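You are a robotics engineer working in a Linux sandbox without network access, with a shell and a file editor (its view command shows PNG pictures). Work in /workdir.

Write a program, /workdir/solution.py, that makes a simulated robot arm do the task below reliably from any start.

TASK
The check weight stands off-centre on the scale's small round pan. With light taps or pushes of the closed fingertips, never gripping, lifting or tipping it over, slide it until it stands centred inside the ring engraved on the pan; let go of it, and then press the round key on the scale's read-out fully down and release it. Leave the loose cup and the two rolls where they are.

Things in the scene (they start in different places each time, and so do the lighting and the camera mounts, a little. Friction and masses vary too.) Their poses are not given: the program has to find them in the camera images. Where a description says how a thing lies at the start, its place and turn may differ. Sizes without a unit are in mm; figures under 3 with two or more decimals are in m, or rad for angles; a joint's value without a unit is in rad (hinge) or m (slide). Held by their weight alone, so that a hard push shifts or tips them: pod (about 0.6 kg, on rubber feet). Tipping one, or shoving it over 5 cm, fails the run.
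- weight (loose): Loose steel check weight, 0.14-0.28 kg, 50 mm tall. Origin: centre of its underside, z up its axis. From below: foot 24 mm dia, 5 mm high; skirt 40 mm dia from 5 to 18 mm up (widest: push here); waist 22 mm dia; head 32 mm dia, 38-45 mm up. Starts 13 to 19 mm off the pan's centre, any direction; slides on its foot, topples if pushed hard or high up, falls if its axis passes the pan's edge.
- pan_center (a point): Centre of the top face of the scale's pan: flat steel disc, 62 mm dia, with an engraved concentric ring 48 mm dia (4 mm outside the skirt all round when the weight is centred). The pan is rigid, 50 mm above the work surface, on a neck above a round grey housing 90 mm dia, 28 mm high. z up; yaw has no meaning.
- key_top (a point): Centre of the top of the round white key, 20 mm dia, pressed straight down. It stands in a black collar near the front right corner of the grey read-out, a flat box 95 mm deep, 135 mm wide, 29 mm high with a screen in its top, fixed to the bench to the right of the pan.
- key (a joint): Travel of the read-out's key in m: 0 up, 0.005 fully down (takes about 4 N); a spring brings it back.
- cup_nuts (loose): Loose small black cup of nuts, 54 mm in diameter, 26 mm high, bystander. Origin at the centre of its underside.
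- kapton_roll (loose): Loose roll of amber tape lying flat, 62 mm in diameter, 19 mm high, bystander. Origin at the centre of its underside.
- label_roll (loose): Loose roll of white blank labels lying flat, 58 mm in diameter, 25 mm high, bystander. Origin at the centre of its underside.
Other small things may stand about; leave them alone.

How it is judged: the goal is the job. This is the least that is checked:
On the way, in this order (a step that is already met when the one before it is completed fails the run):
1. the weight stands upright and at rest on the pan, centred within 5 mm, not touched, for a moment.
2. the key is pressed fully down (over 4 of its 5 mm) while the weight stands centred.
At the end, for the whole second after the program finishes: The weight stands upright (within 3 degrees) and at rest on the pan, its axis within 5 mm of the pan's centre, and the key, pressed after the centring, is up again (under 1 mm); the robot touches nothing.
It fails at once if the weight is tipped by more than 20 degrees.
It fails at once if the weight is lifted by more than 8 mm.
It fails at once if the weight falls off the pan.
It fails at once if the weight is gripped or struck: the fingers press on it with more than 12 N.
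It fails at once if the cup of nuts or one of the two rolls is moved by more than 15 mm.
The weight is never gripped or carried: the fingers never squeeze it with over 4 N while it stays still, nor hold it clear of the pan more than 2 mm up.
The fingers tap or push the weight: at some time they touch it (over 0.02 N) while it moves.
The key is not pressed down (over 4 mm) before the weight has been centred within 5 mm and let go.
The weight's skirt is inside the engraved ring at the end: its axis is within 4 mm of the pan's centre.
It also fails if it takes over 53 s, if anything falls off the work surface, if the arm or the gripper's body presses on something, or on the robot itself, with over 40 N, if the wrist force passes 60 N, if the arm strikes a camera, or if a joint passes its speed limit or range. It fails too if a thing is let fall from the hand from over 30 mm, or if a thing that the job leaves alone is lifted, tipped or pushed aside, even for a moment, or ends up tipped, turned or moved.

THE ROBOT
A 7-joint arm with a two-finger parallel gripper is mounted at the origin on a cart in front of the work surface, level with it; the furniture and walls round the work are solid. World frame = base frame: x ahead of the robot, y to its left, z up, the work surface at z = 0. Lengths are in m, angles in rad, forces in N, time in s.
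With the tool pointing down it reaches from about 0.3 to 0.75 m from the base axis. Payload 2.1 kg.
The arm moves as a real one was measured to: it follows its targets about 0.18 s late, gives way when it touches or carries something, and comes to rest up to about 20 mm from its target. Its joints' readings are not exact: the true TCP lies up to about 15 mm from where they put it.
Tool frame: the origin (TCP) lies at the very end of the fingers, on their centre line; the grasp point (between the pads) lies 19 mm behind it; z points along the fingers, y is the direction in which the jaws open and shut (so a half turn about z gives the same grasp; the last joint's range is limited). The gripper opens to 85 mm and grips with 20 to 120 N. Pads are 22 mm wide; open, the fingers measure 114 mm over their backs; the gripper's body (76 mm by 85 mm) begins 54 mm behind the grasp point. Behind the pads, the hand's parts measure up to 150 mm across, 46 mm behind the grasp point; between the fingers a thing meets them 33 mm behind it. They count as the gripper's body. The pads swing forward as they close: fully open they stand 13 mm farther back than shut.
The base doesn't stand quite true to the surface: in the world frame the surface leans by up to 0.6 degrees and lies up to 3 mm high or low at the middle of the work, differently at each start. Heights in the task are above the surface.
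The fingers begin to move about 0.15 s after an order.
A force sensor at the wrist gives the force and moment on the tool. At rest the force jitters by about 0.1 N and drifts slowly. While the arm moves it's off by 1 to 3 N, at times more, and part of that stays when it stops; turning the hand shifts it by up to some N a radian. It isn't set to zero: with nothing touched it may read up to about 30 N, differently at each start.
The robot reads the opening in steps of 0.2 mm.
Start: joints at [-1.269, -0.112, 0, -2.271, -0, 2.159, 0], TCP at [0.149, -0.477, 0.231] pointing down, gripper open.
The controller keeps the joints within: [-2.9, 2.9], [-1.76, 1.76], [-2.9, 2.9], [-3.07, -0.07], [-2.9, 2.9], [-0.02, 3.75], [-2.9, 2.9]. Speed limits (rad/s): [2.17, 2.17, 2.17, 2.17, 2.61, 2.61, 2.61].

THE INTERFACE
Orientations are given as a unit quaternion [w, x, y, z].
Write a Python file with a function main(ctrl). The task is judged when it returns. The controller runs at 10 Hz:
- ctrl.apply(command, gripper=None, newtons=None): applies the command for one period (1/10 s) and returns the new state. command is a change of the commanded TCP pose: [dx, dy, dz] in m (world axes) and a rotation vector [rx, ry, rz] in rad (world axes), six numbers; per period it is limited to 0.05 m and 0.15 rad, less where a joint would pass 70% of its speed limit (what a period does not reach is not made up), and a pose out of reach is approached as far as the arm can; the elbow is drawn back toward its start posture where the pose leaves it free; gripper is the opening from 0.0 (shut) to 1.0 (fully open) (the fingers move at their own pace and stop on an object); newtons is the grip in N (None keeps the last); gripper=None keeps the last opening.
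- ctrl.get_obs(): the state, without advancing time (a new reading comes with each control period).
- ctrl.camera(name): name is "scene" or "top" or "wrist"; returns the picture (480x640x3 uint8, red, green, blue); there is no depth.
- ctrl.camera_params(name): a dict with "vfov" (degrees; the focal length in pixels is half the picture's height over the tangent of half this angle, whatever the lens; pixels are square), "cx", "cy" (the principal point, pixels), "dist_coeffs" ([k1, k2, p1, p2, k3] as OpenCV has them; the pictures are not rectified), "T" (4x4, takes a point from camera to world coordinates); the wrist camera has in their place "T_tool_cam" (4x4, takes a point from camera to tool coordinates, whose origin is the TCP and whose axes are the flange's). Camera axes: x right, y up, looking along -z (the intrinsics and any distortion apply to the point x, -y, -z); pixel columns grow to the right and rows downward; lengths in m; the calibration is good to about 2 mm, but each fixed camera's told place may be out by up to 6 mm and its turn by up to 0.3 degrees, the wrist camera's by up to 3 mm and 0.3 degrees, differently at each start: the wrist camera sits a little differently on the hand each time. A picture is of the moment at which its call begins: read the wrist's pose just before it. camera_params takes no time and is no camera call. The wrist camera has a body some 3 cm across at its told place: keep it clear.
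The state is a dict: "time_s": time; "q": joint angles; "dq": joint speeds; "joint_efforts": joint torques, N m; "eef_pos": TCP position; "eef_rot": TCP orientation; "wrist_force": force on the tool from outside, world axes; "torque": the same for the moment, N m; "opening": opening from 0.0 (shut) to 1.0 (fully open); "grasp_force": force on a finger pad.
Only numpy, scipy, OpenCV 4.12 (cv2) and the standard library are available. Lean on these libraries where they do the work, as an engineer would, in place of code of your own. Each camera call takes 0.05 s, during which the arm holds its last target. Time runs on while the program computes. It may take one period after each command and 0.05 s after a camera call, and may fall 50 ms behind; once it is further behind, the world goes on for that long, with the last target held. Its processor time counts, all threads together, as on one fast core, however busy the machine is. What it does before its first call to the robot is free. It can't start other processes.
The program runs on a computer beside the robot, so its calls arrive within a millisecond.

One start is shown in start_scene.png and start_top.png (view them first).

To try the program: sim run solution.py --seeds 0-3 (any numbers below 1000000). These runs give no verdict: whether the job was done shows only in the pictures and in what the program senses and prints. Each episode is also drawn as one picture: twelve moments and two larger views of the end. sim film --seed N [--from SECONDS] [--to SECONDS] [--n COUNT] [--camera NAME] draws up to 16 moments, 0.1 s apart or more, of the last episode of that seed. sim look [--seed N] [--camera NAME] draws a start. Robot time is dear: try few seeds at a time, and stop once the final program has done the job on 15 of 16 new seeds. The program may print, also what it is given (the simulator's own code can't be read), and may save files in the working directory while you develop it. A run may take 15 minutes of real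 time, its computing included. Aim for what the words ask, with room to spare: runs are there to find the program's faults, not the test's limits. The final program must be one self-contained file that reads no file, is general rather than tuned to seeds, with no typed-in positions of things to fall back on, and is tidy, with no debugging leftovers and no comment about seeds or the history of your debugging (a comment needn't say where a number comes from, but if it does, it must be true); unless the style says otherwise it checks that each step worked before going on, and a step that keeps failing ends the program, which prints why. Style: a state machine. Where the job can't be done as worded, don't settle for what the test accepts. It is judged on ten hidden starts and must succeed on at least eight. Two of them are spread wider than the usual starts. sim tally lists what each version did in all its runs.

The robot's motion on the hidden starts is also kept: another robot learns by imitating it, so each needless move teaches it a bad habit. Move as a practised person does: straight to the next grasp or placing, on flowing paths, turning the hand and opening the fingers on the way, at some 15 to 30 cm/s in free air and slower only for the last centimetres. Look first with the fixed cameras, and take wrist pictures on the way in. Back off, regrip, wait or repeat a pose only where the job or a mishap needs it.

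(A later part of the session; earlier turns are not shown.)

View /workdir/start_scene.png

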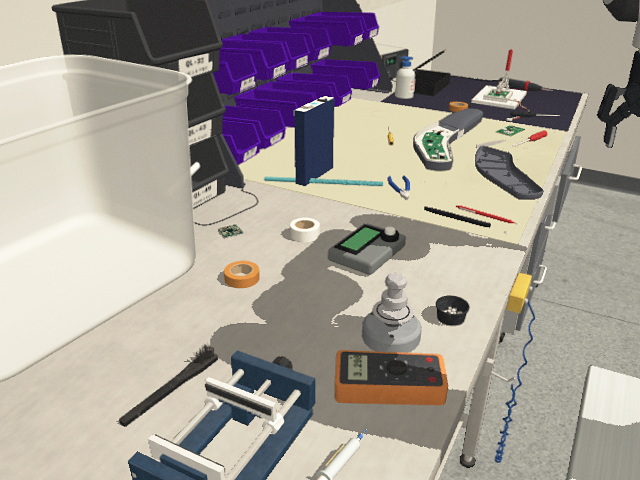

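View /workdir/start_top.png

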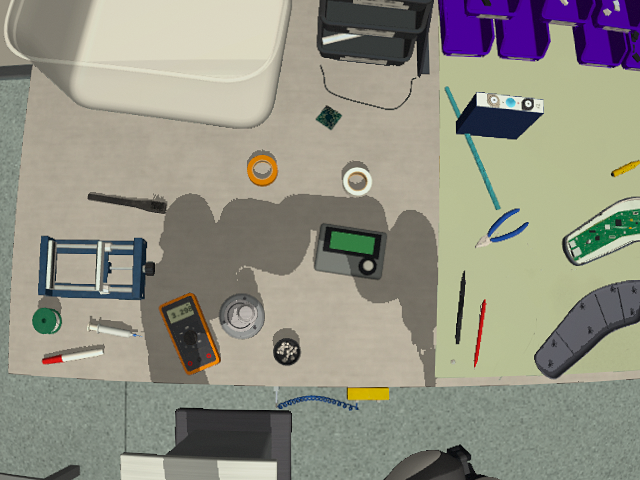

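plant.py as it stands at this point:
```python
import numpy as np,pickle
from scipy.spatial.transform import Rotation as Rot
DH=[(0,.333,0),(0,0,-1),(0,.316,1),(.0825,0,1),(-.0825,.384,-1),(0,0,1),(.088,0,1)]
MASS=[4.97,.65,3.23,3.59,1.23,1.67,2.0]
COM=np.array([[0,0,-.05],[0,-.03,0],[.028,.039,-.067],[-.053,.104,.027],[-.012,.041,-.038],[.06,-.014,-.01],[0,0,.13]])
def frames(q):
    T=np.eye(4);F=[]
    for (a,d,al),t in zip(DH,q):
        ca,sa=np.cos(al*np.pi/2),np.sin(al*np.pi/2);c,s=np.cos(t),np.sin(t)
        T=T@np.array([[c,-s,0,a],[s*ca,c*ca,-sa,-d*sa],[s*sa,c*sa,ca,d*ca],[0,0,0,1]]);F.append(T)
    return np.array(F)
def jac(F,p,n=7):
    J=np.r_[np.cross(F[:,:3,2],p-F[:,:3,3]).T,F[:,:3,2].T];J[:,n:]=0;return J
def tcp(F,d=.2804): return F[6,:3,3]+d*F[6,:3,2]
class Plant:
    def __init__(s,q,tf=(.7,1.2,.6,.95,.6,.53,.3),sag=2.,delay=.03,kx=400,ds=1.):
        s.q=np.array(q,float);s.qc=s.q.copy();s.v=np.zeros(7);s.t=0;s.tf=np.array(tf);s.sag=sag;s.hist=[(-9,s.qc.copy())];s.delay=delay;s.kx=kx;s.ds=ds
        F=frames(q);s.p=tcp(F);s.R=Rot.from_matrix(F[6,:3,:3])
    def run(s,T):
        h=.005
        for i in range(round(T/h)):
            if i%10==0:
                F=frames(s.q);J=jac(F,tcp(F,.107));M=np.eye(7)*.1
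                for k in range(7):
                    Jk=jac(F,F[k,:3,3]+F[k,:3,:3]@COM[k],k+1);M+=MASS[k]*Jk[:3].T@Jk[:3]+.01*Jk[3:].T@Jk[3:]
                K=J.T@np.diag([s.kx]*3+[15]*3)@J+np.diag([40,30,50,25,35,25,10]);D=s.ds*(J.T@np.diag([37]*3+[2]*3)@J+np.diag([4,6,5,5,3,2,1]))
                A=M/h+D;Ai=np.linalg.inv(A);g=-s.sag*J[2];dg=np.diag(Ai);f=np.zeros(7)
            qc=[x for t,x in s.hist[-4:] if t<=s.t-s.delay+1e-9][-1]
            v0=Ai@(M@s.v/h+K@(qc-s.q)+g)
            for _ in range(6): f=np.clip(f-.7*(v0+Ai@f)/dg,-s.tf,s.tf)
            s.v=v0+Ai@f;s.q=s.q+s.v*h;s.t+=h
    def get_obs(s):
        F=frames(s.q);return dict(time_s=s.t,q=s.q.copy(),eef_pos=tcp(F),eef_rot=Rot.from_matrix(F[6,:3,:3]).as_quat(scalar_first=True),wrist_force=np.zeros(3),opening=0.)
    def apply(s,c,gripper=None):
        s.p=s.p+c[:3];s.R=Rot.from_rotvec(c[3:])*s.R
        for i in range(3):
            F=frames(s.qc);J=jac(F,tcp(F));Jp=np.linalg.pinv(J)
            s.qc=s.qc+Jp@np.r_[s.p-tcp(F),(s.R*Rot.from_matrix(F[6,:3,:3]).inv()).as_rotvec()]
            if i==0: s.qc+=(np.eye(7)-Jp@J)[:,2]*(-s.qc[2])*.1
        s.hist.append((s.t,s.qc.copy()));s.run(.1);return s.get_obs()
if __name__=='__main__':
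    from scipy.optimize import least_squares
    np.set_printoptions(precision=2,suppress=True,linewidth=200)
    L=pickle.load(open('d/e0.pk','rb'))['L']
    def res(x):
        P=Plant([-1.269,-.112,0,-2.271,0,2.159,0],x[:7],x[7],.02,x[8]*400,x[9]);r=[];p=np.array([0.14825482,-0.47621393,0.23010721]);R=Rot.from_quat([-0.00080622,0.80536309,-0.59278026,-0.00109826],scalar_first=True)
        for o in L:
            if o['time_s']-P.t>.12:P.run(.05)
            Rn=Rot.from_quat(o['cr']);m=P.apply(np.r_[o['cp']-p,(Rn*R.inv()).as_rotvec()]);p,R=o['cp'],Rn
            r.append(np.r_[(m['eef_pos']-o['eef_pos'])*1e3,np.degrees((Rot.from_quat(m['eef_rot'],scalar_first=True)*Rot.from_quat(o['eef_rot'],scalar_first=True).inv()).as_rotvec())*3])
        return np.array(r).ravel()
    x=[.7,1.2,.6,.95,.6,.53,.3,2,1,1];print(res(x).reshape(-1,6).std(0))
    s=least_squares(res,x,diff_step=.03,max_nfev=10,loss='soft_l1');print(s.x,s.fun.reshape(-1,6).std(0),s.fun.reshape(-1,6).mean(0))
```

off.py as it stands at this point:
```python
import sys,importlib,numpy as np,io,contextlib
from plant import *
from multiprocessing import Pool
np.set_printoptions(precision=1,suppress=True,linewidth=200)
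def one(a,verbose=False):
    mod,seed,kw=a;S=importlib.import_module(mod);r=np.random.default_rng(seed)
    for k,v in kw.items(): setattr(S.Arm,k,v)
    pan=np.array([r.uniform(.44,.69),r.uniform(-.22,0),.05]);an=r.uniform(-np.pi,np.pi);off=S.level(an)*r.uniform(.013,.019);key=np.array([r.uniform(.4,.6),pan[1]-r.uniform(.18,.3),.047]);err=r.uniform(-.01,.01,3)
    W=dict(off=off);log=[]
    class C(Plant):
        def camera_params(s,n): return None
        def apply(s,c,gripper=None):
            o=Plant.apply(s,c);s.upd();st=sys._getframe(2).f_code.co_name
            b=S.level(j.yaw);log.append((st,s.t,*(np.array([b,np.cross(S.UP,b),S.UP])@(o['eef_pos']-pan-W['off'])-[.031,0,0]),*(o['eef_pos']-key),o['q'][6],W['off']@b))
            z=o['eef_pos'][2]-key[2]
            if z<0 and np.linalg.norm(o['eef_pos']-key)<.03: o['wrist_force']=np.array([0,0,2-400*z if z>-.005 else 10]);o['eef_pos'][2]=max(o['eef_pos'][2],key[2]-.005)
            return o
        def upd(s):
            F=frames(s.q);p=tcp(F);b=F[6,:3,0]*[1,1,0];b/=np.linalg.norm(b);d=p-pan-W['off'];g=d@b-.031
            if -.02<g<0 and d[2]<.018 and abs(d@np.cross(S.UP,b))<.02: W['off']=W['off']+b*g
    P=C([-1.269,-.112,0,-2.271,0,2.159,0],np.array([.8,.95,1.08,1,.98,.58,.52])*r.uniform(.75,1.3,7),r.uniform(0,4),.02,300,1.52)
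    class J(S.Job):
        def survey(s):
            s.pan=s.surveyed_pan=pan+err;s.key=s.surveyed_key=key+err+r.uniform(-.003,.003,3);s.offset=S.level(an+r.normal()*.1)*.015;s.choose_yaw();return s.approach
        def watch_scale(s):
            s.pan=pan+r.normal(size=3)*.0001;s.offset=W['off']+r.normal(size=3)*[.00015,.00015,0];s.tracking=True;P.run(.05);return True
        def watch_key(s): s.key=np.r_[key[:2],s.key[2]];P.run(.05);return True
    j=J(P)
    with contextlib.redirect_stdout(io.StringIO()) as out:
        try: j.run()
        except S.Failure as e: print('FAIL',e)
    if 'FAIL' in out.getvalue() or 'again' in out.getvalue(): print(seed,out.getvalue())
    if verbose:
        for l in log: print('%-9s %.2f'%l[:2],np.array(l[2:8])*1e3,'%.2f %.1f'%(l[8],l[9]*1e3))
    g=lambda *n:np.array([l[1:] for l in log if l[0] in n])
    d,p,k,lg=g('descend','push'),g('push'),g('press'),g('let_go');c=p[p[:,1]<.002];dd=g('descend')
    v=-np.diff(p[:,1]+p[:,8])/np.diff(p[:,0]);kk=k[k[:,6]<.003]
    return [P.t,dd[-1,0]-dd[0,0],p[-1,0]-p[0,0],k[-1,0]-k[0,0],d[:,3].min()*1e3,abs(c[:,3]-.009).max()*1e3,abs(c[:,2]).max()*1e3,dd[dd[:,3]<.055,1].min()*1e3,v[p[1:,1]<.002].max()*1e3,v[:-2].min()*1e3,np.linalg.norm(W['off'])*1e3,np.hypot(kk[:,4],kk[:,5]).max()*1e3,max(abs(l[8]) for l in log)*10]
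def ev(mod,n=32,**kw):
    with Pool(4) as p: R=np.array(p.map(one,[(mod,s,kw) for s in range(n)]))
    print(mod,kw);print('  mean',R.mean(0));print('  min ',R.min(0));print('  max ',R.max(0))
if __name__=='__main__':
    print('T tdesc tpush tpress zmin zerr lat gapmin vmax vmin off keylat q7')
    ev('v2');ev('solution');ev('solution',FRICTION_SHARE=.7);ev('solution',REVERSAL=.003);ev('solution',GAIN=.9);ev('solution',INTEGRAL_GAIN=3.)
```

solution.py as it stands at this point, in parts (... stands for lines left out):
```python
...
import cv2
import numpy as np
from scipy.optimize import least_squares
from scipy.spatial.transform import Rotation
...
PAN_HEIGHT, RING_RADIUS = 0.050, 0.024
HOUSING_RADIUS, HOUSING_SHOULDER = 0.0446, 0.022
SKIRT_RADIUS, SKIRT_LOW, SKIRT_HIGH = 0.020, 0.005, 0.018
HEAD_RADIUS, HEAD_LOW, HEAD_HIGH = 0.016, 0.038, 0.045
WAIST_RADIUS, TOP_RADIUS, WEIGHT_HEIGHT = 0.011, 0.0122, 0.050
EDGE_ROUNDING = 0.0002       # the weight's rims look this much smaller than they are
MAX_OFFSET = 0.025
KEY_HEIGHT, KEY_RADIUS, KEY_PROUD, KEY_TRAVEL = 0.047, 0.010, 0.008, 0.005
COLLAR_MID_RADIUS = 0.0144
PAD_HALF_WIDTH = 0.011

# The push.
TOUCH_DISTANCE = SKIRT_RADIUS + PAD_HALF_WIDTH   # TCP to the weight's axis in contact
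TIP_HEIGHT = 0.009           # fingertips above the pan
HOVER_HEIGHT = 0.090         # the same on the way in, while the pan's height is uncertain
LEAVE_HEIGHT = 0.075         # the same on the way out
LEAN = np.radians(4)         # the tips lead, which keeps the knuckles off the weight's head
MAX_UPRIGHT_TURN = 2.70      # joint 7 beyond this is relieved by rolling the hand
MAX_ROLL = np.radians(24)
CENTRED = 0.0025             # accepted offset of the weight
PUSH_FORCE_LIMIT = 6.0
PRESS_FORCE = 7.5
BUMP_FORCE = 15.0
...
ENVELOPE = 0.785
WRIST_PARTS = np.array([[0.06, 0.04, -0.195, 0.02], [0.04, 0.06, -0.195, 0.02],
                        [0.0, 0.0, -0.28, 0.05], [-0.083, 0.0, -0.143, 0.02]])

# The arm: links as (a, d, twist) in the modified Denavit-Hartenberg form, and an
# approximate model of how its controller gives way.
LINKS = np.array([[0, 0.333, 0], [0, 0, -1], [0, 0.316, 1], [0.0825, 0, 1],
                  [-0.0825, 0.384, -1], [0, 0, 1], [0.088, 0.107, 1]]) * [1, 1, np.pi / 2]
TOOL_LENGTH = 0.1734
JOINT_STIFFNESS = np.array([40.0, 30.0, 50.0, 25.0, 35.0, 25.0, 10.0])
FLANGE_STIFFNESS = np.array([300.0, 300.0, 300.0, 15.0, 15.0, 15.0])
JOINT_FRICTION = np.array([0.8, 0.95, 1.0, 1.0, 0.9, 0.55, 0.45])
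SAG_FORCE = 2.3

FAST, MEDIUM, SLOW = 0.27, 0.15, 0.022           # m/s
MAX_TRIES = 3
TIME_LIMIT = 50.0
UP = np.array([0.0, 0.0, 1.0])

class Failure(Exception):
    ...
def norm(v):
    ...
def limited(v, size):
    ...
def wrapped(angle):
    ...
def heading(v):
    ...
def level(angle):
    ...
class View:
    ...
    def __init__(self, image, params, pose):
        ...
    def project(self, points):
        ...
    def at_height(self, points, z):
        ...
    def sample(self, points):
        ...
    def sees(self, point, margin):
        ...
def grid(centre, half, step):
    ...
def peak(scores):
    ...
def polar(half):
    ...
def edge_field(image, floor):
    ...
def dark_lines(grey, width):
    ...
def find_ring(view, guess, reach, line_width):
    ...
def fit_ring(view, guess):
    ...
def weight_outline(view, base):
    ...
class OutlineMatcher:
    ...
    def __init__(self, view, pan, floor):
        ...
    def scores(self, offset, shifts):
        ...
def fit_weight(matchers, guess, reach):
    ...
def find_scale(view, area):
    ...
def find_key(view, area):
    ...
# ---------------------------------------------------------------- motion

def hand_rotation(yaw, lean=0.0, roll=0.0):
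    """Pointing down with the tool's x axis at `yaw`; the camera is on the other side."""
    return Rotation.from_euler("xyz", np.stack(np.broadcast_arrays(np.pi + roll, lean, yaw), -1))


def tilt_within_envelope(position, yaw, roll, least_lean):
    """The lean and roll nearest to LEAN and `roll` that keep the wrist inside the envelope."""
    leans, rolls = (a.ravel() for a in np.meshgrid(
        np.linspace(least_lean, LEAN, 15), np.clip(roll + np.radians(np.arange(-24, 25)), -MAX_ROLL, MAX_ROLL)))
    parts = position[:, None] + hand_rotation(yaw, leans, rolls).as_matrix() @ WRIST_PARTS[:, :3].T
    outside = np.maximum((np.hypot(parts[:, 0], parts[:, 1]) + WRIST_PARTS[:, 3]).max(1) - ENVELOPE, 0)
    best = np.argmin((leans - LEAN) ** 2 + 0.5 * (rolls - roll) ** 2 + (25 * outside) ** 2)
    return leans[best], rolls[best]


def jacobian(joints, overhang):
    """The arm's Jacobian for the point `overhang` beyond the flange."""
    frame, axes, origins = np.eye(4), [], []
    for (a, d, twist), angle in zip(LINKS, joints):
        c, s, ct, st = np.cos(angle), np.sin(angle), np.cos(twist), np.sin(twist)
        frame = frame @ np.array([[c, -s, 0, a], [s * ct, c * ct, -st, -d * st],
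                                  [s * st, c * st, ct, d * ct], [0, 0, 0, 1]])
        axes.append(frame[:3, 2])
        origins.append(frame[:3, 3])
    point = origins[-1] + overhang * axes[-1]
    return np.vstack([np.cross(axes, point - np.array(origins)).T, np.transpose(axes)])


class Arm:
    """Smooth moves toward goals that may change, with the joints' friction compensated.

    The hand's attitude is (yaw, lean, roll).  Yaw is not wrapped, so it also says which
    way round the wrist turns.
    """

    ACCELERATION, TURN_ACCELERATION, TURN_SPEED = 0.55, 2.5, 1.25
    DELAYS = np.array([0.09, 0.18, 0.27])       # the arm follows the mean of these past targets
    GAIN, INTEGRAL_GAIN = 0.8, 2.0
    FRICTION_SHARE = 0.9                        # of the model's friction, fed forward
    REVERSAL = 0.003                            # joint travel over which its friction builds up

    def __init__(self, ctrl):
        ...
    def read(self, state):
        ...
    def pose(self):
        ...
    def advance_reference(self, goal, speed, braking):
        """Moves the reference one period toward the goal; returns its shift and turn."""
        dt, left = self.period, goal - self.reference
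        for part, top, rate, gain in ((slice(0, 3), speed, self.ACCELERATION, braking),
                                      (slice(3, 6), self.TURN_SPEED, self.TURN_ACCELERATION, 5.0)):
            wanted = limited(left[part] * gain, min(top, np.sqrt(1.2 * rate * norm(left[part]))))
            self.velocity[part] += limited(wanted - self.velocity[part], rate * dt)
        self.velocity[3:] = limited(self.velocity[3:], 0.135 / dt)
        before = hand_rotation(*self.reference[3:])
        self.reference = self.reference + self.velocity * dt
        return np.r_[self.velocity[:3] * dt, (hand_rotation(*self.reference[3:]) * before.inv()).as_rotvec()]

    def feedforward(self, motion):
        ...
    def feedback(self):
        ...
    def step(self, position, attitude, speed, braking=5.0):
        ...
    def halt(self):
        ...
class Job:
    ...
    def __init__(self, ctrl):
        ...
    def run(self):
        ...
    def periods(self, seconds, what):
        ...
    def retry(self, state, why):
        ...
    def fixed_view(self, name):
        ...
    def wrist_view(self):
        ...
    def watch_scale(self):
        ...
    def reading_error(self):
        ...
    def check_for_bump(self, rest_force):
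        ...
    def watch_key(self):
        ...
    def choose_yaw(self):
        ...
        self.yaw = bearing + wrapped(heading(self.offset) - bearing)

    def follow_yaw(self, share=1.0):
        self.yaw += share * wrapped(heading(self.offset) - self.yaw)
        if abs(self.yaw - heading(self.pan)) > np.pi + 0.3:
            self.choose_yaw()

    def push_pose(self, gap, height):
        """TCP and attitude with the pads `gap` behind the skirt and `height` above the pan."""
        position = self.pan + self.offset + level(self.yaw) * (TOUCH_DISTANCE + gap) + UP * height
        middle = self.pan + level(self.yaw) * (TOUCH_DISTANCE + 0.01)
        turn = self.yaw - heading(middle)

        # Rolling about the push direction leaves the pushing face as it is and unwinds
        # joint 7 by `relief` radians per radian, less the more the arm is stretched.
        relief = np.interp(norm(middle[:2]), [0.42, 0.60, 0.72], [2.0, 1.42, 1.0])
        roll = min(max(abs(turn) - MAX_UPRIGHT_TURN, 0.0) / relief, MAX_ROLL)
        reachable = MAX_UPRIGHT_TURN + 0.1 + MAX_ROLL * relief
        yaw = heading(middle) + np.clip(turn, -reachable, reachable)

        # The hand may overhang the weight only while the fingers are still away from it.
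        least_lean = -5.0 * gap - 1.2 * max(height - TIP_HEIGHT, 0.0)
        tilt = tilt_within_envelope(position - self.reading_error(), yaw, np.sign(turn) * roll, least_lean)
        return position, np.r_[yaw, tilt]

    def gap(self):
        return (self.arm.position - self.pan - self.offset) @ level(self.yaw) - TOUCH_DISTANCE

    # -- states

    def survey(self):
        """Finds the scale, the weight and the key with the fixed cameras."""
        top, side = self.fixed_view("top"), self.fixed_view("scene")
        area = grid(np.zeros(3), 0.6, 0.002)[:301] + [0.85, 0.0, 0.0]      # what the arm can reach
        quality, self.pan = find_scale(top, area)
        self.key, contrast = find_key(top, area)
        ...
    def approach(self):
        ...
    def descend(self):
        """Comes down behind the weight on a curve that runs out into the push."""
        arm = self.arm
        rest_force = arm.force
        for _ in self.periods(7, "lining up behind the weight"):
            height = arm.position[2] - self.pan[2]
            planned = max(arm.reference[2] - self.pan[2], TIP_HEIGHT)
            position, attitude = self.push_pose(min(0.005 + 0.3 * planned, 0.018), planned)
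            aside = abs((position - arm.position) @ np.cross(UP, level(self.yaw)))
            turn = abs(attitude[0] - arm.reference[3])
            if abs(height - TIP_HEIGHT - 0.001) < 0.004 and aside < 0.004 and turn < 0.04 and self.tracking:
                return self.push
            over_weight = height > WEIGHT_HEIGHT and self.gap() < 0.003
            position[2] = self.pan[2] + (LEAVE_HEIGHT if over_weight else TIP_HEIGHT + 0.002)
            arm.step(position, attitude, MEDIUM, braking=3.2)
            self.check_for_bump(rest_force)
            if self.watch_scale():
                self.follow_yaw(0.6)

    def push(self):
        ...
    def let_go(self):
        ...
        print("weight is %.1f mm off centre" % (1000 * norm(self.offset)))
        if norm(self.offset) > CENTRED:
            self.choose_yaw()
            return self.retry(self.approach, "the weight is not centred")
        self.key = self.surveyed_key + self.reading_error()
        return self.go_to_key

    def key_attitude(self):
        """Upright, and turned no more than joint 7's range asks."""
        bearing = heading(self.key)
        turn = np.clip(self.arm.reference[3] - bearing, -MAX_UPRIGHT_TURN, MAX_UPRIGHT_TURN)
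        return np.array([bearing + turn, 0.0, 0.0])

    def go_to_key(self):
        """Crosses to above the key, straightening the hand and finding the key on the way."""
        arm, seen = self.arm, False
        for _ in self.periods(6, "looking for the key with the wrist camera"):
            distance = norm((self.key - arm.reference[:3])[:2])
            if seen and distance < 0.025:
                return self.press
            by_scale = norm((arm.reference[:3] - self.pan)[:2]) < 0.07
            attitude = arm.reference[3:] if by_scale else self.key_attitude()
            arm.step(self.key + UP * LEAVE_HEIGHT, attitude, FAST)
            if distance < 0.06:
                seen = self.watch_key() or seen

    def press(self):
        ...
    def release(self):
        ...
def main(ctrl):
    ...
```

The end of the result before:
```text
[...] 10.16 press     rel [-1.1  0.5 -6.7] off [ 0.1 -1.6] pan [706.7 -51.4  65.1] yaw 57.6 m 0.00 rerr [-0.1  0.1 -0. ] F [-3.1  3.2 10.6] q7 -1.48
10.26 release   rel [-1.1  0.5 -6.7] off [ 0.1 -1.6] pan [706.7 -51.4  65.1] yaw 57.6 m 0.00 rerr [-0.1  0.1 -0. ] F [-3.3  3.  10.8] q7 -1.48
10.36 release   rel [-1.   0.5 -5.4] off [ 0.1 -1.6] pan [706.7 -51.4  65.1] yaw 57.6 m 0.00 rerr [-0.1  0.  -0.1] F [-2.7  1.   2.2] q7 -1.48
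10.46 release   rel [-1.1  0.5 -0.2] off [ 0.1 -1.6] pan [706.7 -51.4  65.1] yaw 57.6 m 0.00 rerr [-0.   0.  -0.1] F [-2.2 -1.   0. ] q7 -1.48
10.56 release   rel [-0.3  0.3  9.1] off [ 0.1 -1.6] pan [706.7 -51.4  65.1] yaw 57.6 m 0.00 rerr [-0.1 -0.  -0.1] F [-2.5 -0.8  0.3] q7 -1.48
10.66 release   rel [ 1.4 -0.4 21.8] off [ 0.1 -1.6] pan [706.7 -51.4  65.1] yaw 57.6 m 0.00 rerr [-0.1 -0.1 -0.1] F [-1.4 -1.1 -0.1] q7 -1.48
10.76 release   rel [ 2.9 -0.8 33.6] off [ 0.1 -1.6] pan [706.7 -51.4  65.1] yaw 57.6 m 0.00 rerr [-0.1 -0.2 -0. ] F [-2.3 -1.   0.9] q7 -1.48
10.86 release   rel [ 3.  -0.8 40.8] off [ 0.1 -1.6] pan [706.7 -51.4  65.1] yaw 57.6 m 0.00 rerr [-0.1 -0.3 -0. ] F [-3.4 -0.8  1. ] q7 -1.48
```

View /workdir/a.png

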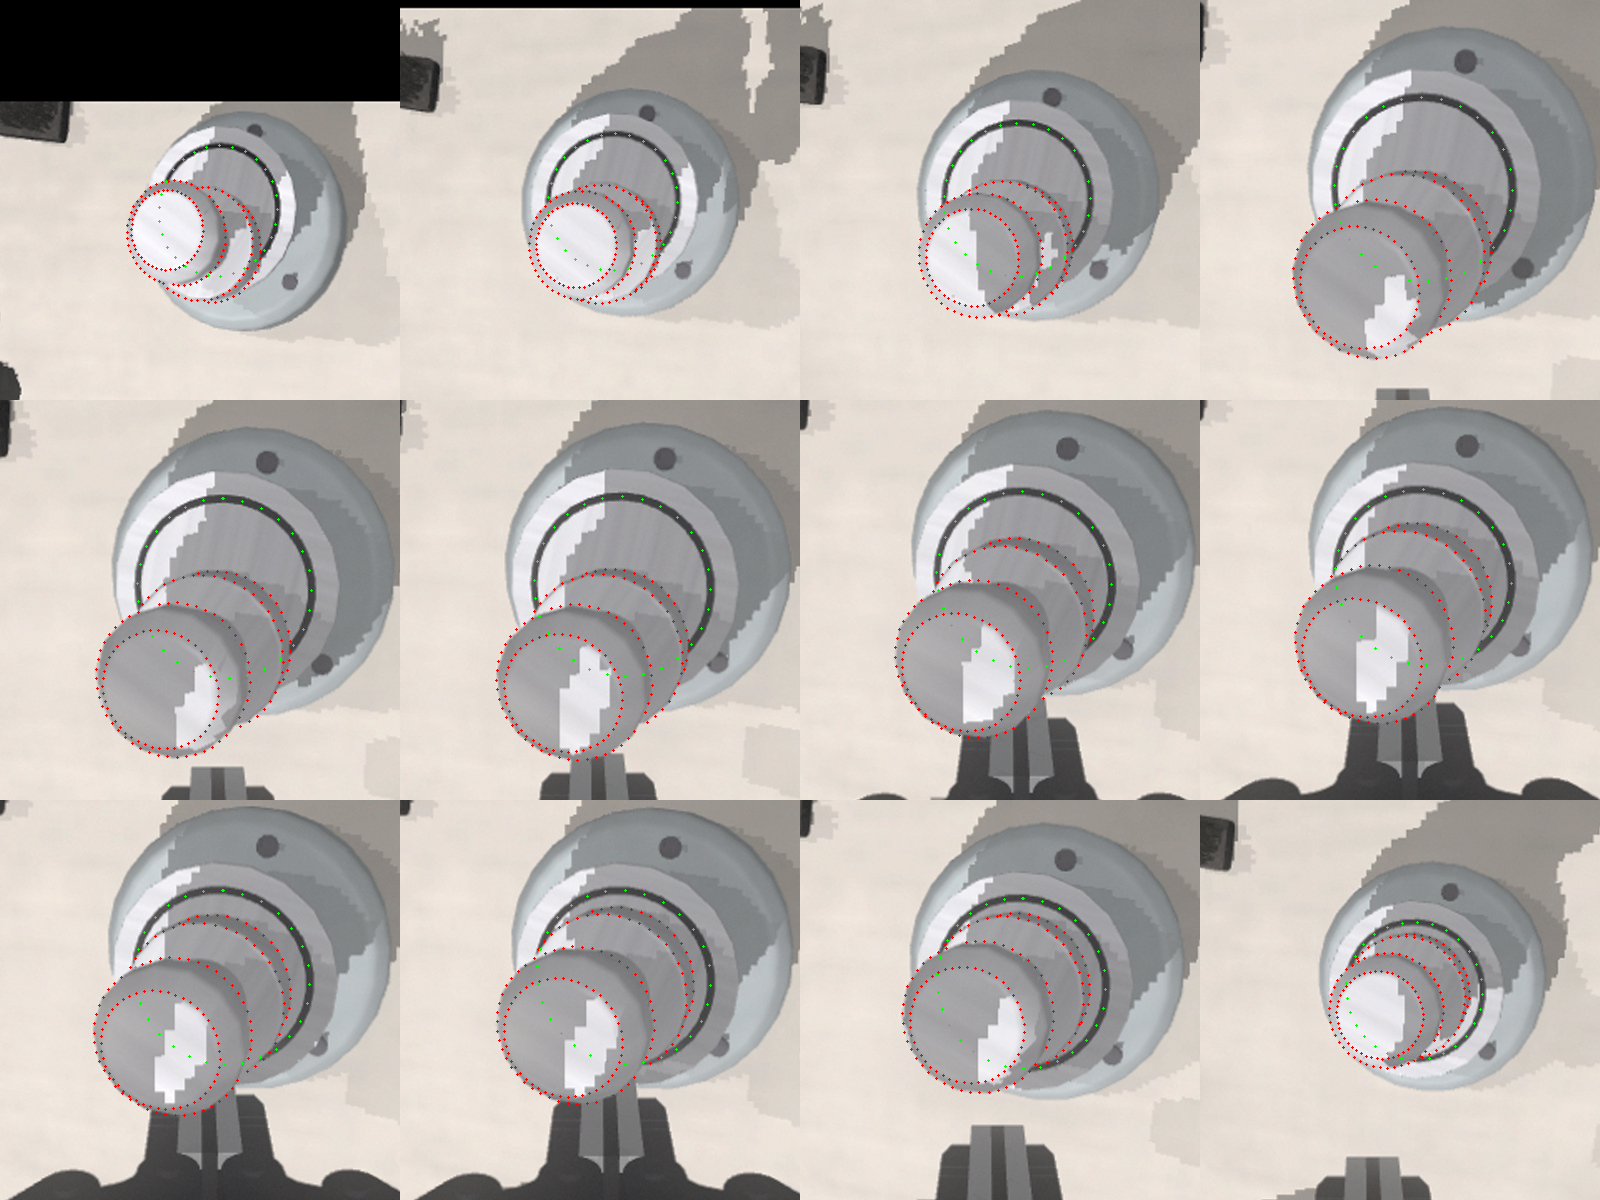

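```bash
cd /workdir; cat > fit2.py <<'E'
from plant import *
import solution as S
from scipy.optimize import least_squares
from multiprocessing import Pool
np.set_printoptions(precision=2,suppress=True,linewidth=200)
def go(seed):
    L=pickle.load(open('d/r%d.pk'%seed,'rb'))['L'];o0=pickle.load(open('d/f0.pk','rb'))['o']
    class C:
        i=0;cm=[]
        def get_obs(s): return o0
        def apply(s,c,gripper=None): s.cm.append(c);s.i+=1;return L[s.i-1]
    c=C();a=S.Arm(c);n=[i for i,o in enumerate(L) if o['st']=='press'][8]
    for i,o in enumerate(L[:n]):
        if o['st']=='let_go' and L[i-1]['st']=='push': a.halt()
        def adv(*_):
            b=a.reference;a.reference=o['ref'].copy();return np.r_[o['ref'][:3]-b[:3],(S.hand_rotation(*o['ref'][3:])*S.hand_rotation(*b[3:]).inv()).as_rotvec()]
        a.advance_reference=adv;a.step(np.zeros(3),np.zeros(3),0)
    def res(x):
        P=Plant(o0['q'],x[:7],x[7],.02,x[8]*400,x[9]);P.t=L[0]['time_s']-.1;r=[]
        for o,cm in zip(L[:n],c.cm):
            if o['time_s']-P.t>.12:P.run(.05)
            m=P.apply(cm);w=1 if o['st'] in('descend','push','let_go','press') else .3
            r.append(w*np.r_[(m['eef_pos']-o['eef_pos'])*1e3,np.degrees((Rot.from_quat(m['eef_rot'],scalar_first=True)*Rot.from_quat(o['eef_rot'],scalar_first=True).inv()).as_rotvec())*3])
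        return np.array(r).ravel()
    x=[.8,.95,1.08,1,.98,.58,.52,2.3,.75,1.52]
    s=least_squares(res,x,diff_step=.04,max_nfev=12,loss='soft_l1',bounds=([0]*7+[-9,.2,.3],9));print(seed,abs(a.trim-L[n-1]['trim']).max(),res(x).reshape(-1,6).std(0),s.x,s.fun.reshape(-1,6).std(0))
Pool(4).map(go,[106,123,130,144])
L=pickle.load(open('d/r130.pk','rb'))['L']
for o in L[22:70:2]: print(o['st'],o['q'],np.degrees(o['ref'][3:]))
E
OMP_NUM_THREADS=1 python3 fit2.py
```

```text
106 8.802103760671524e-06 [1.42 1.3  1.92 0.64 0.55 1.08] [0.4  0.84 0.6  0.76 1.   0.58 0.52 2.41 0.82 1.73] [1.25 1.32 2.05 0.6  0.53 0.65]
130 6.671501443492392e-06 [1.5  1.6  1.87 0.45 0.65 1.46] [0.71 0.81 0.68 0.61 0.91 0.64 0.47 2.34 0.78 1.6 ] [1.51 1.39 1.91 0.43 0.57 1.34]
144 5.4482475472274194e-06 [2.23 1.18 1.88 0.74 0.74 0.9 ] [0.64 0.67 0.67 0.66 0.81 0.8  0.47 1.77 0.77 1.58] [1.51 1.23 1.99 0.7  0.51 0.81]
123 1.2499356573604861e-05 [2.37 1.3  2.21 0.56 0.75 0.95] [0.76 0.59 0.97 0.56 0.87 0.79 0.5  1.97 0.78 1.58] [1.63 1.39 2.31 0.5  0.45 0.87]
approach [-0.68 -0.23  0.12 -2.55 -0.03  2.28 -1.73] [81.57  2.76  3.47]
approach [-0.61 -0.21  0.13 -2.55 -0.05  2.31 -1.89] [95.89  3.02  3.8 ]
approach [-0.55 -0.19  0.15 -2.55 -0.07  2.33 -2.05] [110.21   3.28   4.12]
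approach [-0.5  -0.17  0.16 -2.55 -0.09  2.36 -2.22] [124.52   3.53   4.44]
approach [-0.43 -0.12  0.18 -2.52 -0.12  2.4  -2.4 ] [136.8    3.76   4.7 ]
descend [-0.39 -0.08  0.18 -2.49 -0.14  2.43 -2.56] [147.55   3.97   4.7 ]
descend [-0.38  0.    0.18 -2.5  -0.19  2.53 -2.62] [148.91   4.     4.8 ]
descend [-0.38  0.1   0.17 -2.5  -0.22  2.61 -2.62] [148.55   4.     4.48]
descend [-0.37  0.11  0.15 -2.48 -0.22  2.62 -2.62] [148.22   4.     4.25]
descend [-0.35  0.12  0.14 -2.48 -0.22  2.62 -2.61] [147.94   4.     4.08]
push [-0.34  0.14  0.13 -2.48 -0.22  2.64 -2.6 ] [148.14   4.     4.2 ]
push [-0.33  0.14  0.11 -2.46 -0.22  2.63 -2.6 ] [148.2    4.     4.21]
push [-0.32  0.15  0.11 -2.44 -0.22  2.62 -2.62] [148.22   4.     4.21]
push [-0.32  0.18  0.09 -2.42 -0.22  2.62 -2.62] [148.77   4.     4.21]
push [-0.32  0.18  0.09 -2.4  -0.22  2.62 -2.64] [148.92   4.     4.21]
let_go [-0.31  0.18  0.09 -2.41 -0.21  2.61 -2.64] [148.92   4.     4.21]
let_go [-0.3   0.12  0.09 -2.43 -0.19  2.58 -2.65] [148.92   4.     4.21]
let_go [-0.3   0.03  0.09 -2.42 -0.16  2.49 -2.69] [148.92   4.     4.21]
go_to_key [-0.3   0.    0.08 -2.41 -0.15  2.46 -2.7 ] [148.92   4.     4.21]
go_to_key [-0.32  0.05  0.05 -2.36 -0.14  2.45 -2.76] [148.92   4.     4.21]
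go_to_key [-0.4   0.13  0.04 -2.24 -0.14  2.43 -2.84] [147.51   3.81   4.01]
go_to_key [-0.53  0.23  0.11 -2.11 -0.14  2.38 -2.87] [140.49   2.84   3.  ]
go_to_key [-0.58  0.35  0.1  -1.94 -0.13  2.31 -2.83] [129.82   1.38   1.46]
go_to_key [-0.61  0.47  0.08 -1.74 -0.08  2.22 -2.76] [122.72   0.41   0.43]
```

```bash
cd /workdir; python3 - <<'E'
s=open('plant.py').read()
s=s.replace("kx=400,ds=1.):","kx=400,ds=1.,ms=1.,dx=1.,arm=.1):").replace("s.ds=ds","s.ds=ds;s.ms=ms;s.dx=dx;s.arm=arm").replace("M=np.eye(7)*.1","M=np.eye(7)*s.arm").replace("M+=MASS[k]*","M+=s.ms*MASS[k]*").replace("D=s.ds*(J.T@np.diag([37]*3+[2]*3)@J+np.diag([4,6,5,5,3,2,1]))","D=s.dx*J.T@np.diag([37]*3+[2]*3)@J+s.ds*np.diag([4,6,5,5,3,2,1])")
s=s.replace("qc=[x for t,x in s.hist[-4:] if t<=s.t-s.delay+1e-9][-1]","H=s.hist[-4:];qc=H[0][1]+sum((b[1]-a[1])*min(max((s.t-s.delay-b[0])/h+1,0),1) for a,b in zip(H,H[1:]))")
open('plant.py','w').write(s)
s=open('fit2.py').read()
s=s.replace("x[7],.02,x[8]*400,x[9])","x[7],x[10],x[8]*400,x[9],x[11],x[12],x[13])").replace(".75,1.52]",".75,1.52,.03,1,1.5,.15]").replace("[-9,.2,.3]","[-9,.2,.1,0,.2,0,0]").replace("max_nfev=12","max_nfev=16,x_scale=np.array(x)");s=s[:s.index("L=pickle.load(open('d/r130")]
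open('fit2.py','w').write(s)
E
OMP_NUM_THREADS=1 python3 fit2.py
```

```text
106 8.802103760671524e-06 [1.34 1.16 1.75 0.59 0.51 0.89] [1.06 1.2  1.03 1.15 0.97 0.56 0.53 2.57 1.   1.03 0.11 1.05 1.09 0.07] [0.32 0.58 0.25 0.36 0.36 0.23]
123 1.2499356573604861e-05 [2.3  1.32 2.04 0.54 0.7  0.72] [1.07 1.28 0.83 1.15 0.7  0.58 0.49 2.41 1.1  0.98 0.12 1.06 1.07 0.04] [0.35 0.47 0.3  0.31 0.17 0.24]
144 5.4482475472274194e-06 [2.16 1.15 1.75 0.66 0.7  0.71] [0.96 1.17 0.58 1.21 0.82 0.67 0.46 2.24 1.04 0.98 0.12 1.05 1.08 0.04] [0.43 0.39 0.35 0.35 0.29 0.21]
130 6.671501443492392e-06 [1.39 1.63 1.67 0.43 0.63 1.1 ] [1.09 1.17 0.94 1.07 0.85 0.59 0.52 2.58 0.98 1.04 0.11 1.07 1.09 0.09] [0.26 0.22 0.18 0.32 0.42 0.16]
```

```bash
cd /workdir; python3 - <<'E'
s=open('solution.py').read()
def rep(a,b):
    global s
    assert s.count(a)==1,a
    s=s.replace(a,b)
rep("[300.0, 300.0, 300.0,","[400.0, 400.0, 400.0,");rep("[0.8, 0.95, 1.0, 1.0, 0.9, 0.55, 0.45]","[1.05, 1.2, 0.9, 1.15, 0.85, 0.6, 0.5]");rep("SAG_FORCE = 2.3","SAG_FORCE = 2.4")
rep('''            by_scale = norm((arm.reference[:3] - self.pan)[:2]) < 0.07
            attitude = arm.reference[3:] if by_scale else self.key_attitude()
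''','''            attitude = self.key_attitude()
            if norm((arm.reference[:3] - self.pan)[:2]) < 0.07:
                attitude[1:] = arm.reference[4:]        # stay inside the envelope
''')
rep("    def key_attitude(self):","    def key_attitude(self):")
open('solution.py','w').write(s)
s=open('off.py').read()
s=s.replace("np.array([.8,.95,1.08,1,.98,.58,.52])*r.uniform(.75,1.3,7),r.uniform(0,4),.02,300,1.52)","np.array([1.05,1.2,.9,1.15,.85,.6,.5])*r.uniform(.8,1.2,7),r.uniform(1.5,3.3),r.uniform(.1,.125),410,1.,1.05,1.08,.06)").replace("uniform(.44,.69)","uniform(.44,.71)")
s=s[:s.index("    ev('v2')")]+"""    ev('v2')
    for kw in (dict(),dict(GAIN=.4),dict(GAIN=.2),dict(GAIN=.4,FRICTION_SHARE=.7),dict(GAIN=.4,INTEGRAL_GAIN=1.2),dict(GAIN=.4,REVERSAL=.006),dict(GAIN=.4,REVERSAL=.0015),dict(GAIN=.4,DELAYS=np.array([.11,.17,.23])),dict(GAIN=.4,DELAYS=np.array([.1,.15,.2]))): ev('solution',**kw)
"""
open('off.py','w').write(s)
E
OMP_NUM_THREADS=1 python3 off.py
```

```text
T tdesc tpush tpress zmin zerr lat gapmin vmax vmin off keylat q7
9 weight is 3.6 mm off centre
trying again: the weight is not centred
weight is 2.1 mm off centre
key went down about 7 mm under 10.0 N

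v2 {}
  mean [10.1  1.4  1.7  1.6  7.2  2.8  2.5 12.5 31.5  6.7  0.9  3.  18.5]
  min  [ 8.8  0.7  1.2  1.5  4.5  0.7  0.7  7.1 21.4 -7.8  0.   0.9  5.7]
  max  [16.1  7.5  7.3  1.7  9.8  7.3  5.8 17.5 42.7 18.1  2.1  9.  28.1]
10 weight is 2.9 mm off centre
trying again: the weight is not centred
weight is 0.6 mm off centre
key went down about 5 mm under 10.0 N

9 weight is 2.7 mm off centre
trying again: the weight is not centred
weight is 1.9 mm off centre
key went down about 6 mm under 10.0 N

27 weight is 2.7 mm off centre
trying again: the weight is not centred
weight is 0.8 mm off centre
key went down about 7 mm under 10.0 N

4 weight is 2.5 mm off centre
trying again: the weight is not centred
weight is 0.2 mm off centre
key went down about 6 mm under 10.0 N

23 weight is 3.3 mm off centre
trying again: the weight is not centred
weight is 0.1 mm off centre
key went down about 5 mm under 10.0 N

solution {}
  mean [10.7  2.2  2.4  1.5  7.9  3.9  2.8 11.6 38.7  0.   0.8  2.5 18.3]
  min  [  8.4   0.7   1.2   1.4   4.3   1.6   1.    3.5  24.1 -26.5   0.1   0.5   5.7]
  max  [18.3  8.1  8.4  1.7 10.1  6.5  6.3 17.5 57.9 13.9  2.4  4.3 27. ]
solution {'GAIN': 0.4}
  mean [ 9.9  1.2  1.5  1.6  8.9  2.9  1.8 11.7 28.5  9.1  0.4  2.2 18.2]
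  min  [  8.4   0.9   1.2   1.5   7.8   1.4   0.4   6.   20.7 -10.    0.    0.5   5.7]
  max  [11.2  1.6  1.9  1.8 10.3  5.8  5.1 17.4 37.7 16.5  1.   5.2 27.1]
solution {'GAIN': 0.2}
  mean [ 9.9  1.2  1.5  1.6  9.1  2.8  1.9 11.7 25.7  9.   0.4  2.5 18.2]
  min  [ 8.4  0.9  1.3  1.5  7.7  1.1  0.2  5.7 21.  -4.8  0.1  0.8  5.7]
  max  [11.3  1.6  1.9  1.8 10.3  4.9  5.1 17.4 34.9 20.3  1.1  6.5 27.1]
solution {'GAIN': 0.4, 'FRICTION_SHARE': 0.7}
  mean [10.   1.3  1.5  1.6  8.6  2.4  1.8 11.3 27.4 10.5  0.5  2.5 18.2]
  min  [ 8.4  0.9  1.2  1.5  6.8  1.2  0.6  6.9 20.3 -4.5  0.1  0.3  5.7]
  max  [11.4  1.6  1.9  1.7  9.6  4.7  3.6 17.6 39.7 17.3  1.1  6.  27.2]
solution {'GAIN': 0.4, 'INTEGRAL_GAIN': 1.2}
  mean [ 9.9  1.2  1.5  1.6  9.1  2.6  1.8 11.7 26.9 10.1  0.4  2.2 18.2]
  min  [ 8.4  0.9  1.2  1.5  8.1  1.4  0.6  6.2 20.7 -7.4  0.   0.3  5.7]
  max  [11.1  1.5  1.9  1.7 10.1  5.5  5.2 17.2 34.2 17.1  1.   5.1 27.1]
solution {'GAIN': 0.4, 'REVERSAL': 0.006}
  mean [ 9.8  1.1  1.5  1.6  8.7  2.9  2.  12.9 28.4  8.2  0.3  2.4 18.2]
  min  [ 8.4  0.9  1.2  1.5  7.3  1.3  0.6  6.2 19.7 -5.2  0.   0.6  5.7]
  max  [11.3  1.6  1.9  1.7  9.9  6.4  4.2 19.4 44.8 18.1  1.   7.5 27.1]
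solution {'GAIN': 0.4, 'REVERSAL': 0.0015}
  mean [ 9.9  1.2  1.5  1.6  8.9  2.6  1.6 11.5 28.4  7.6  0.4  2.3 18.2]
  min  [ 8.4  0.9  1.2  1.5  8.   1.1  0.3  4.7 20.9 -6.4  0.1  0.6  5.7]
  max  [11.3  1.5  1.9  1.8 10.   5.5  4.  16.6 37.  15.7  1.1  5.2 27. ]
solution {'GAIN': 0.4, 'DELAYS': array([0.1, 0.2, 0.2])}
  mean [ 9.7  1.1  1.5  1.6  9.   3.1  1.9 13.6 27.9  9.1  0.3  2.3 18.2]
  min  [  8.4   0.9   1.2   1.5   8.2   1.1   0.8   7.7  20.5 -10.1   0.1   0.4   5.7]
  max  [11.   1.5  1.9  1.7 11.   6.3  5.2 18.1 39.1 19.   0.8  6.5 27. ]
solution {'GAIN': 0.4, 'DELAYS': array([0.1, 0.1, 0.2])}
  mean [ 9.7  1.   1.5  1.6  9.   3.4  2.1 14.5 28.   9.1  0.3  2.5 18.2]
  min  [  8.2   0.7   1.2   1.5   8.2   1.3   0.8   9.   20.2 -10.3   0.1   0.6   5.7]
  max  [10.6  1.2  2.1  1.7 10.6  6.1  5.3 19.1 41.2 18.6  0.8  6.9 27.1]
```

```bash
cd /workdir; python3 - <<'E'
s=open('solution.py').read()
def rep(a,b):
    global s
    assert s.count(a)==1,a
    s=s.replace(a,b)
def between(a,b,new):
    global s
    i=s.index(a); j=s.index(b,i); s=s[:i]+new+s[j:]
between("def tilt_within_envelope","def jacobian",'''def tilt_within_envelope(position, yaw, leans, rolls, wanted_roll):
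    """Of these leans and rolls, the pair nearest the wanted ones that keeps the wrist in bounds."""
    leans, rolls = (a.ravel() for a in np.meshgrid(leans, rolls))
    parts = position[:, None] + hand_rotation(yaw, leans, rolls).as_matrix() @ WRIST_PARTS[:, :3].T
    reach = (np.hypot(parts[:, 0], parts[:, 1]) + WRIST_PARTS[:, 3]).max(1)
    outside = np.maximum(reach - ENVELOPE, 0)
    best = np.argmin((leans - LEAN) ** 2 + 0.5 * (rolls - wanted_roll) ** 2 + (25 * outside) ** 2)
    return leans[best], rolls[best]


''')
between("    def push_pose","    def gap",'''    def push_pose(self, gap, height):
        """TCP and attitude with the pads `gap` behind the skirt and `height` above the pan."""
        back = level(self.yaw)
        touch = self.pan + self.offset + back * TOUCH_DISTANCE + UP * TIP_HEIGHT
        position = touch + back * gap + UP * (height - TIP_HEIGHT)
        turn = self.yaw - heading(touch)

        # Rolling about the push direction leaves the pushing face as it is and unwinds
        # joint 7 by `relief` radians per radian, less the more the arm is stretched.
        relief = np.interp(norm(touch[:2]), [0.42, 0.60, 0.72], [2.0, 1.42, 1.0])
        unwind = np.sign(turn) * np.clip((abs(turn) - MAX_UPRIGHT_TURN) / relief, 0.0, MAX_ROLL)
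        reachable = MAX_UPRIGHT_TURN + 0.05 + MAX_ROLL * relief
        yaw = heading(touch) + np.clip(turn, -reachable, reachable)

        # One roll serves the whole way down.  The hand may lean over the weight only while
        # the fingers are still away from it.
        error = self.reading_error()
        _, roll = tilt_within_envelope(touch + back * 0.005 - error, yaw, np.linspace(0, LEAN, 5),
                                       np.linspace(-MAX_ROLL, MAX_ROLL, 161), unwind)
        least_lean = -5.0 * gap - 1.2 * (height - TIP_HEIGHT)
        lean, _ = tilt_within_envelope(position - error, yaw, np.linspace(least_lean, LEAN, 100), [roll], roll)
        return position, np.array([yaw, lean, roll])

''')
rep("self.TURN_ACCELERATION, 5.0)","self.TURN_ACCELERATION, self.TURN_BRAKING)")
rep("ACCELERATION, TURN_ACCELERATION, TURN_SPEED = 0.55, 2.5, 1.25","ACCELERATION = 0.55\n    TURN_SPEED, TURN_ACCELERATION, TURN_BRAKING = 1.25, 2.5, 3.5")
rep("GAIN, INTEGRAL_GAIN = 0.8, 2.0","GAIN, INTEGRAL_GAIN = 0.2, 1.5");rep("FRICTION_SHARE = 0.9","FRICTION_SHARE = 0.8")
rep("TIP_HEIGHT = 0.009 ","TIP_HEIGHT = 0.0085");rep("else TIP_HEIGHT + 0.002)","else TIP_HEIGHT)")
open('solution.py','w').write(s)
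s=open('off.py').read()
s=s[:s.index("    ev('v2')")]+"""    for kw in (dict(),dict(GAIN=0),dict(GAIN=.35),dict(FRICTION_SHARE=.95),dict(FRICTION_SHARE=.65),dict(INTEGRAL_GAIN=1.),dict(INTEGRAL_GAIN=2.2),dict(TURN_BRAKING=2.5),dict(TURN_BRAKING=5.),dict(REVERSAL=.0015)): ev('solution',48,**kw)
"""
open('off.py','w').write(s.replace("-.009)","-.0085)"))
E
OMP_NUM_THREADS=1 python3 off.py
```

```text
T tdesc tpush tpress zmin zerr lat gapmin vmax vmin off keylat q7
solution {}
  mean [ 9.8  1.   1.6  1.6  8.4  2.   2.1 14.1 24.6 10.2  0.3  2.3 18.7]
  min  [ 8.7  0.7  1.2  1.5  6.8  0.7  0.7  8.6 20.2  0.5  0.   0.6  2.8]
  max  [10.9  1.3  2.2  1.7  9.4  4.3  4.6 19.2 32.3 20.3  0.9  5.6 27.3]
solution {'GAIN': 0}
  mean [ 9.9  1.   1.6  1.6  8.4  2.2  2.2 13.5 24.2 10.1  0.3  2.7 18.7]
  min  [ 8.8  0.9  1.2  1.5  6.6  0.7  0.4  6.  18.4  0.4  0.   0.6  2.8]
  max  [11.1  1.3  2.2  1.8  9.4  4.1  5.1 19.7 32.4 21.4  0.8  6.  27.3]
solution {'GAIN': 0.35}
  mean [ 9.8  1.   1.6  1.6  8.4  1.9  2.  14.  25.8  9.9  0.3  2.1 18.7]
  min  [ 8.7  0.7  1.2  1.5  6.5  0.6  0.9  9.7 20.1  0.   0.   0.6  2.8]
  max  [10.8  1.3  2.1  1.7  9.4  4.3  4.2 18.8 32.3 19.4  0.9  5.3 27.3]
solution {'FRICTION_SHARE': 0.95}
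  mean [ 9.8  1.   1.6  1.6  8.6  2.4  2.1 13.9 24.9 10.5  0.3  2.3 18.7]
  min  [ 8.4  0.7  1.2  1.5  6.9  0.9  0.7  7.4 20.4  0.7  0.   0.9  2.8]
  max  [10.8  1.3  2.2  1.7  9.8  4.6  5.4 18.7 34.7 19.4  0.8  5.7 27.4]
solution {'FRICTION_SHARE': 0.65}
  mean [ 9.9  1.   1.6  1.6  8.3  1.9  2.1 13.8 24.7 10.3  0.3  2.5 18.7]
  min  [ 8.8  0.7  1.2  1.5  5.9  0.2  0.5  9.8 19.   0.6  0.1  0.5  2.8]
  max  [11.1  1.3  2.1  1.7  9.2  4.5  4.6 19.8 31.7 21.   0.7  6.5 27.3]
solution {'INTEGRAL_GAIN': 1.0}
  mean [ 9.8  1.   1.6  1.6  8.6  1.7  2.1 13.7 24.4 11.   0.3  2.2 18.7]
  min  [ 8.7  0.7  1.2  1.5  7.2  0.3  0.7  6.4 19.9  0.1  0.   0.8  2.8]
  max  [10.9  1.3  2.2  1.7  9.6  3.8  4.7 19.2 32.  20.2  0.6  5.1 27.3]
solution {'INTEGRAL_GAIN': 2.2}
  mean [ 9.9  1.   1.6  1.6  8.3  2.5  2.  14.2 25.3  9.8  0.3  2.3 18.7]
  min  [ 8.5  0.7  1.2  1.5  6.3  0.8  0.3  8.4 18.4  0.1  0.   0.4  2.8]
  max  [11.1  1.3  2.1  1.7  9.5  5.4  4.5 19.2 35.3 20.1  0.9  5.7 27.4]
solution {'TURN_BRAKING': 2.5}
  mean [ 9.8  1.   1.6  1.6  8.5  2.1  2.1 14.  24.3 10.4  0.3  2.4 18.7]
  min  [ 8.7  0.7  1.2  1.5  7.   0.7  0.6  8.3 18.7  0.7  0.   0.6  2.8]
  max  [11.   1.3  2.2  1.7  9.4  4.3  4.2 19.1 31.3 20.2  0.9  5.5 27.3]
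solution {'TURN_BRAKING': 5.0}
  mean [ 9.8  1.   1.6  1.6  8.5  2.   2.1 14.1 24.7 10.2  0.3  2.2 18.7]
  min  [ 8.5  0.9  1.2  1.5  6.7  0.7  0.7  9.9 20.   0.4  0.   0.6  2.8]
  max  [10.9  1.3  2.2  1.7  9.4  4.2  4.2 19.3 33.  21.4  0.7  5.6 27.3]
solution {'REVERSAL': 0.0015}
  mean [ 9.9  1.   1.6  1.6  8.4  2.1  2.  13.7 24.6  9.9  0.3  2.4 18.7]
  min  [ 8.4  0.7  1.2  1.5  6.8  0.7  0.8  9.5 19.1 -0.   0.   0.4  2.8]
  max  [11.1  1.3  2.1  1.7  9.1  4.5  4.6 18.8 34.  19.   0.8  5.6 27.3]
```

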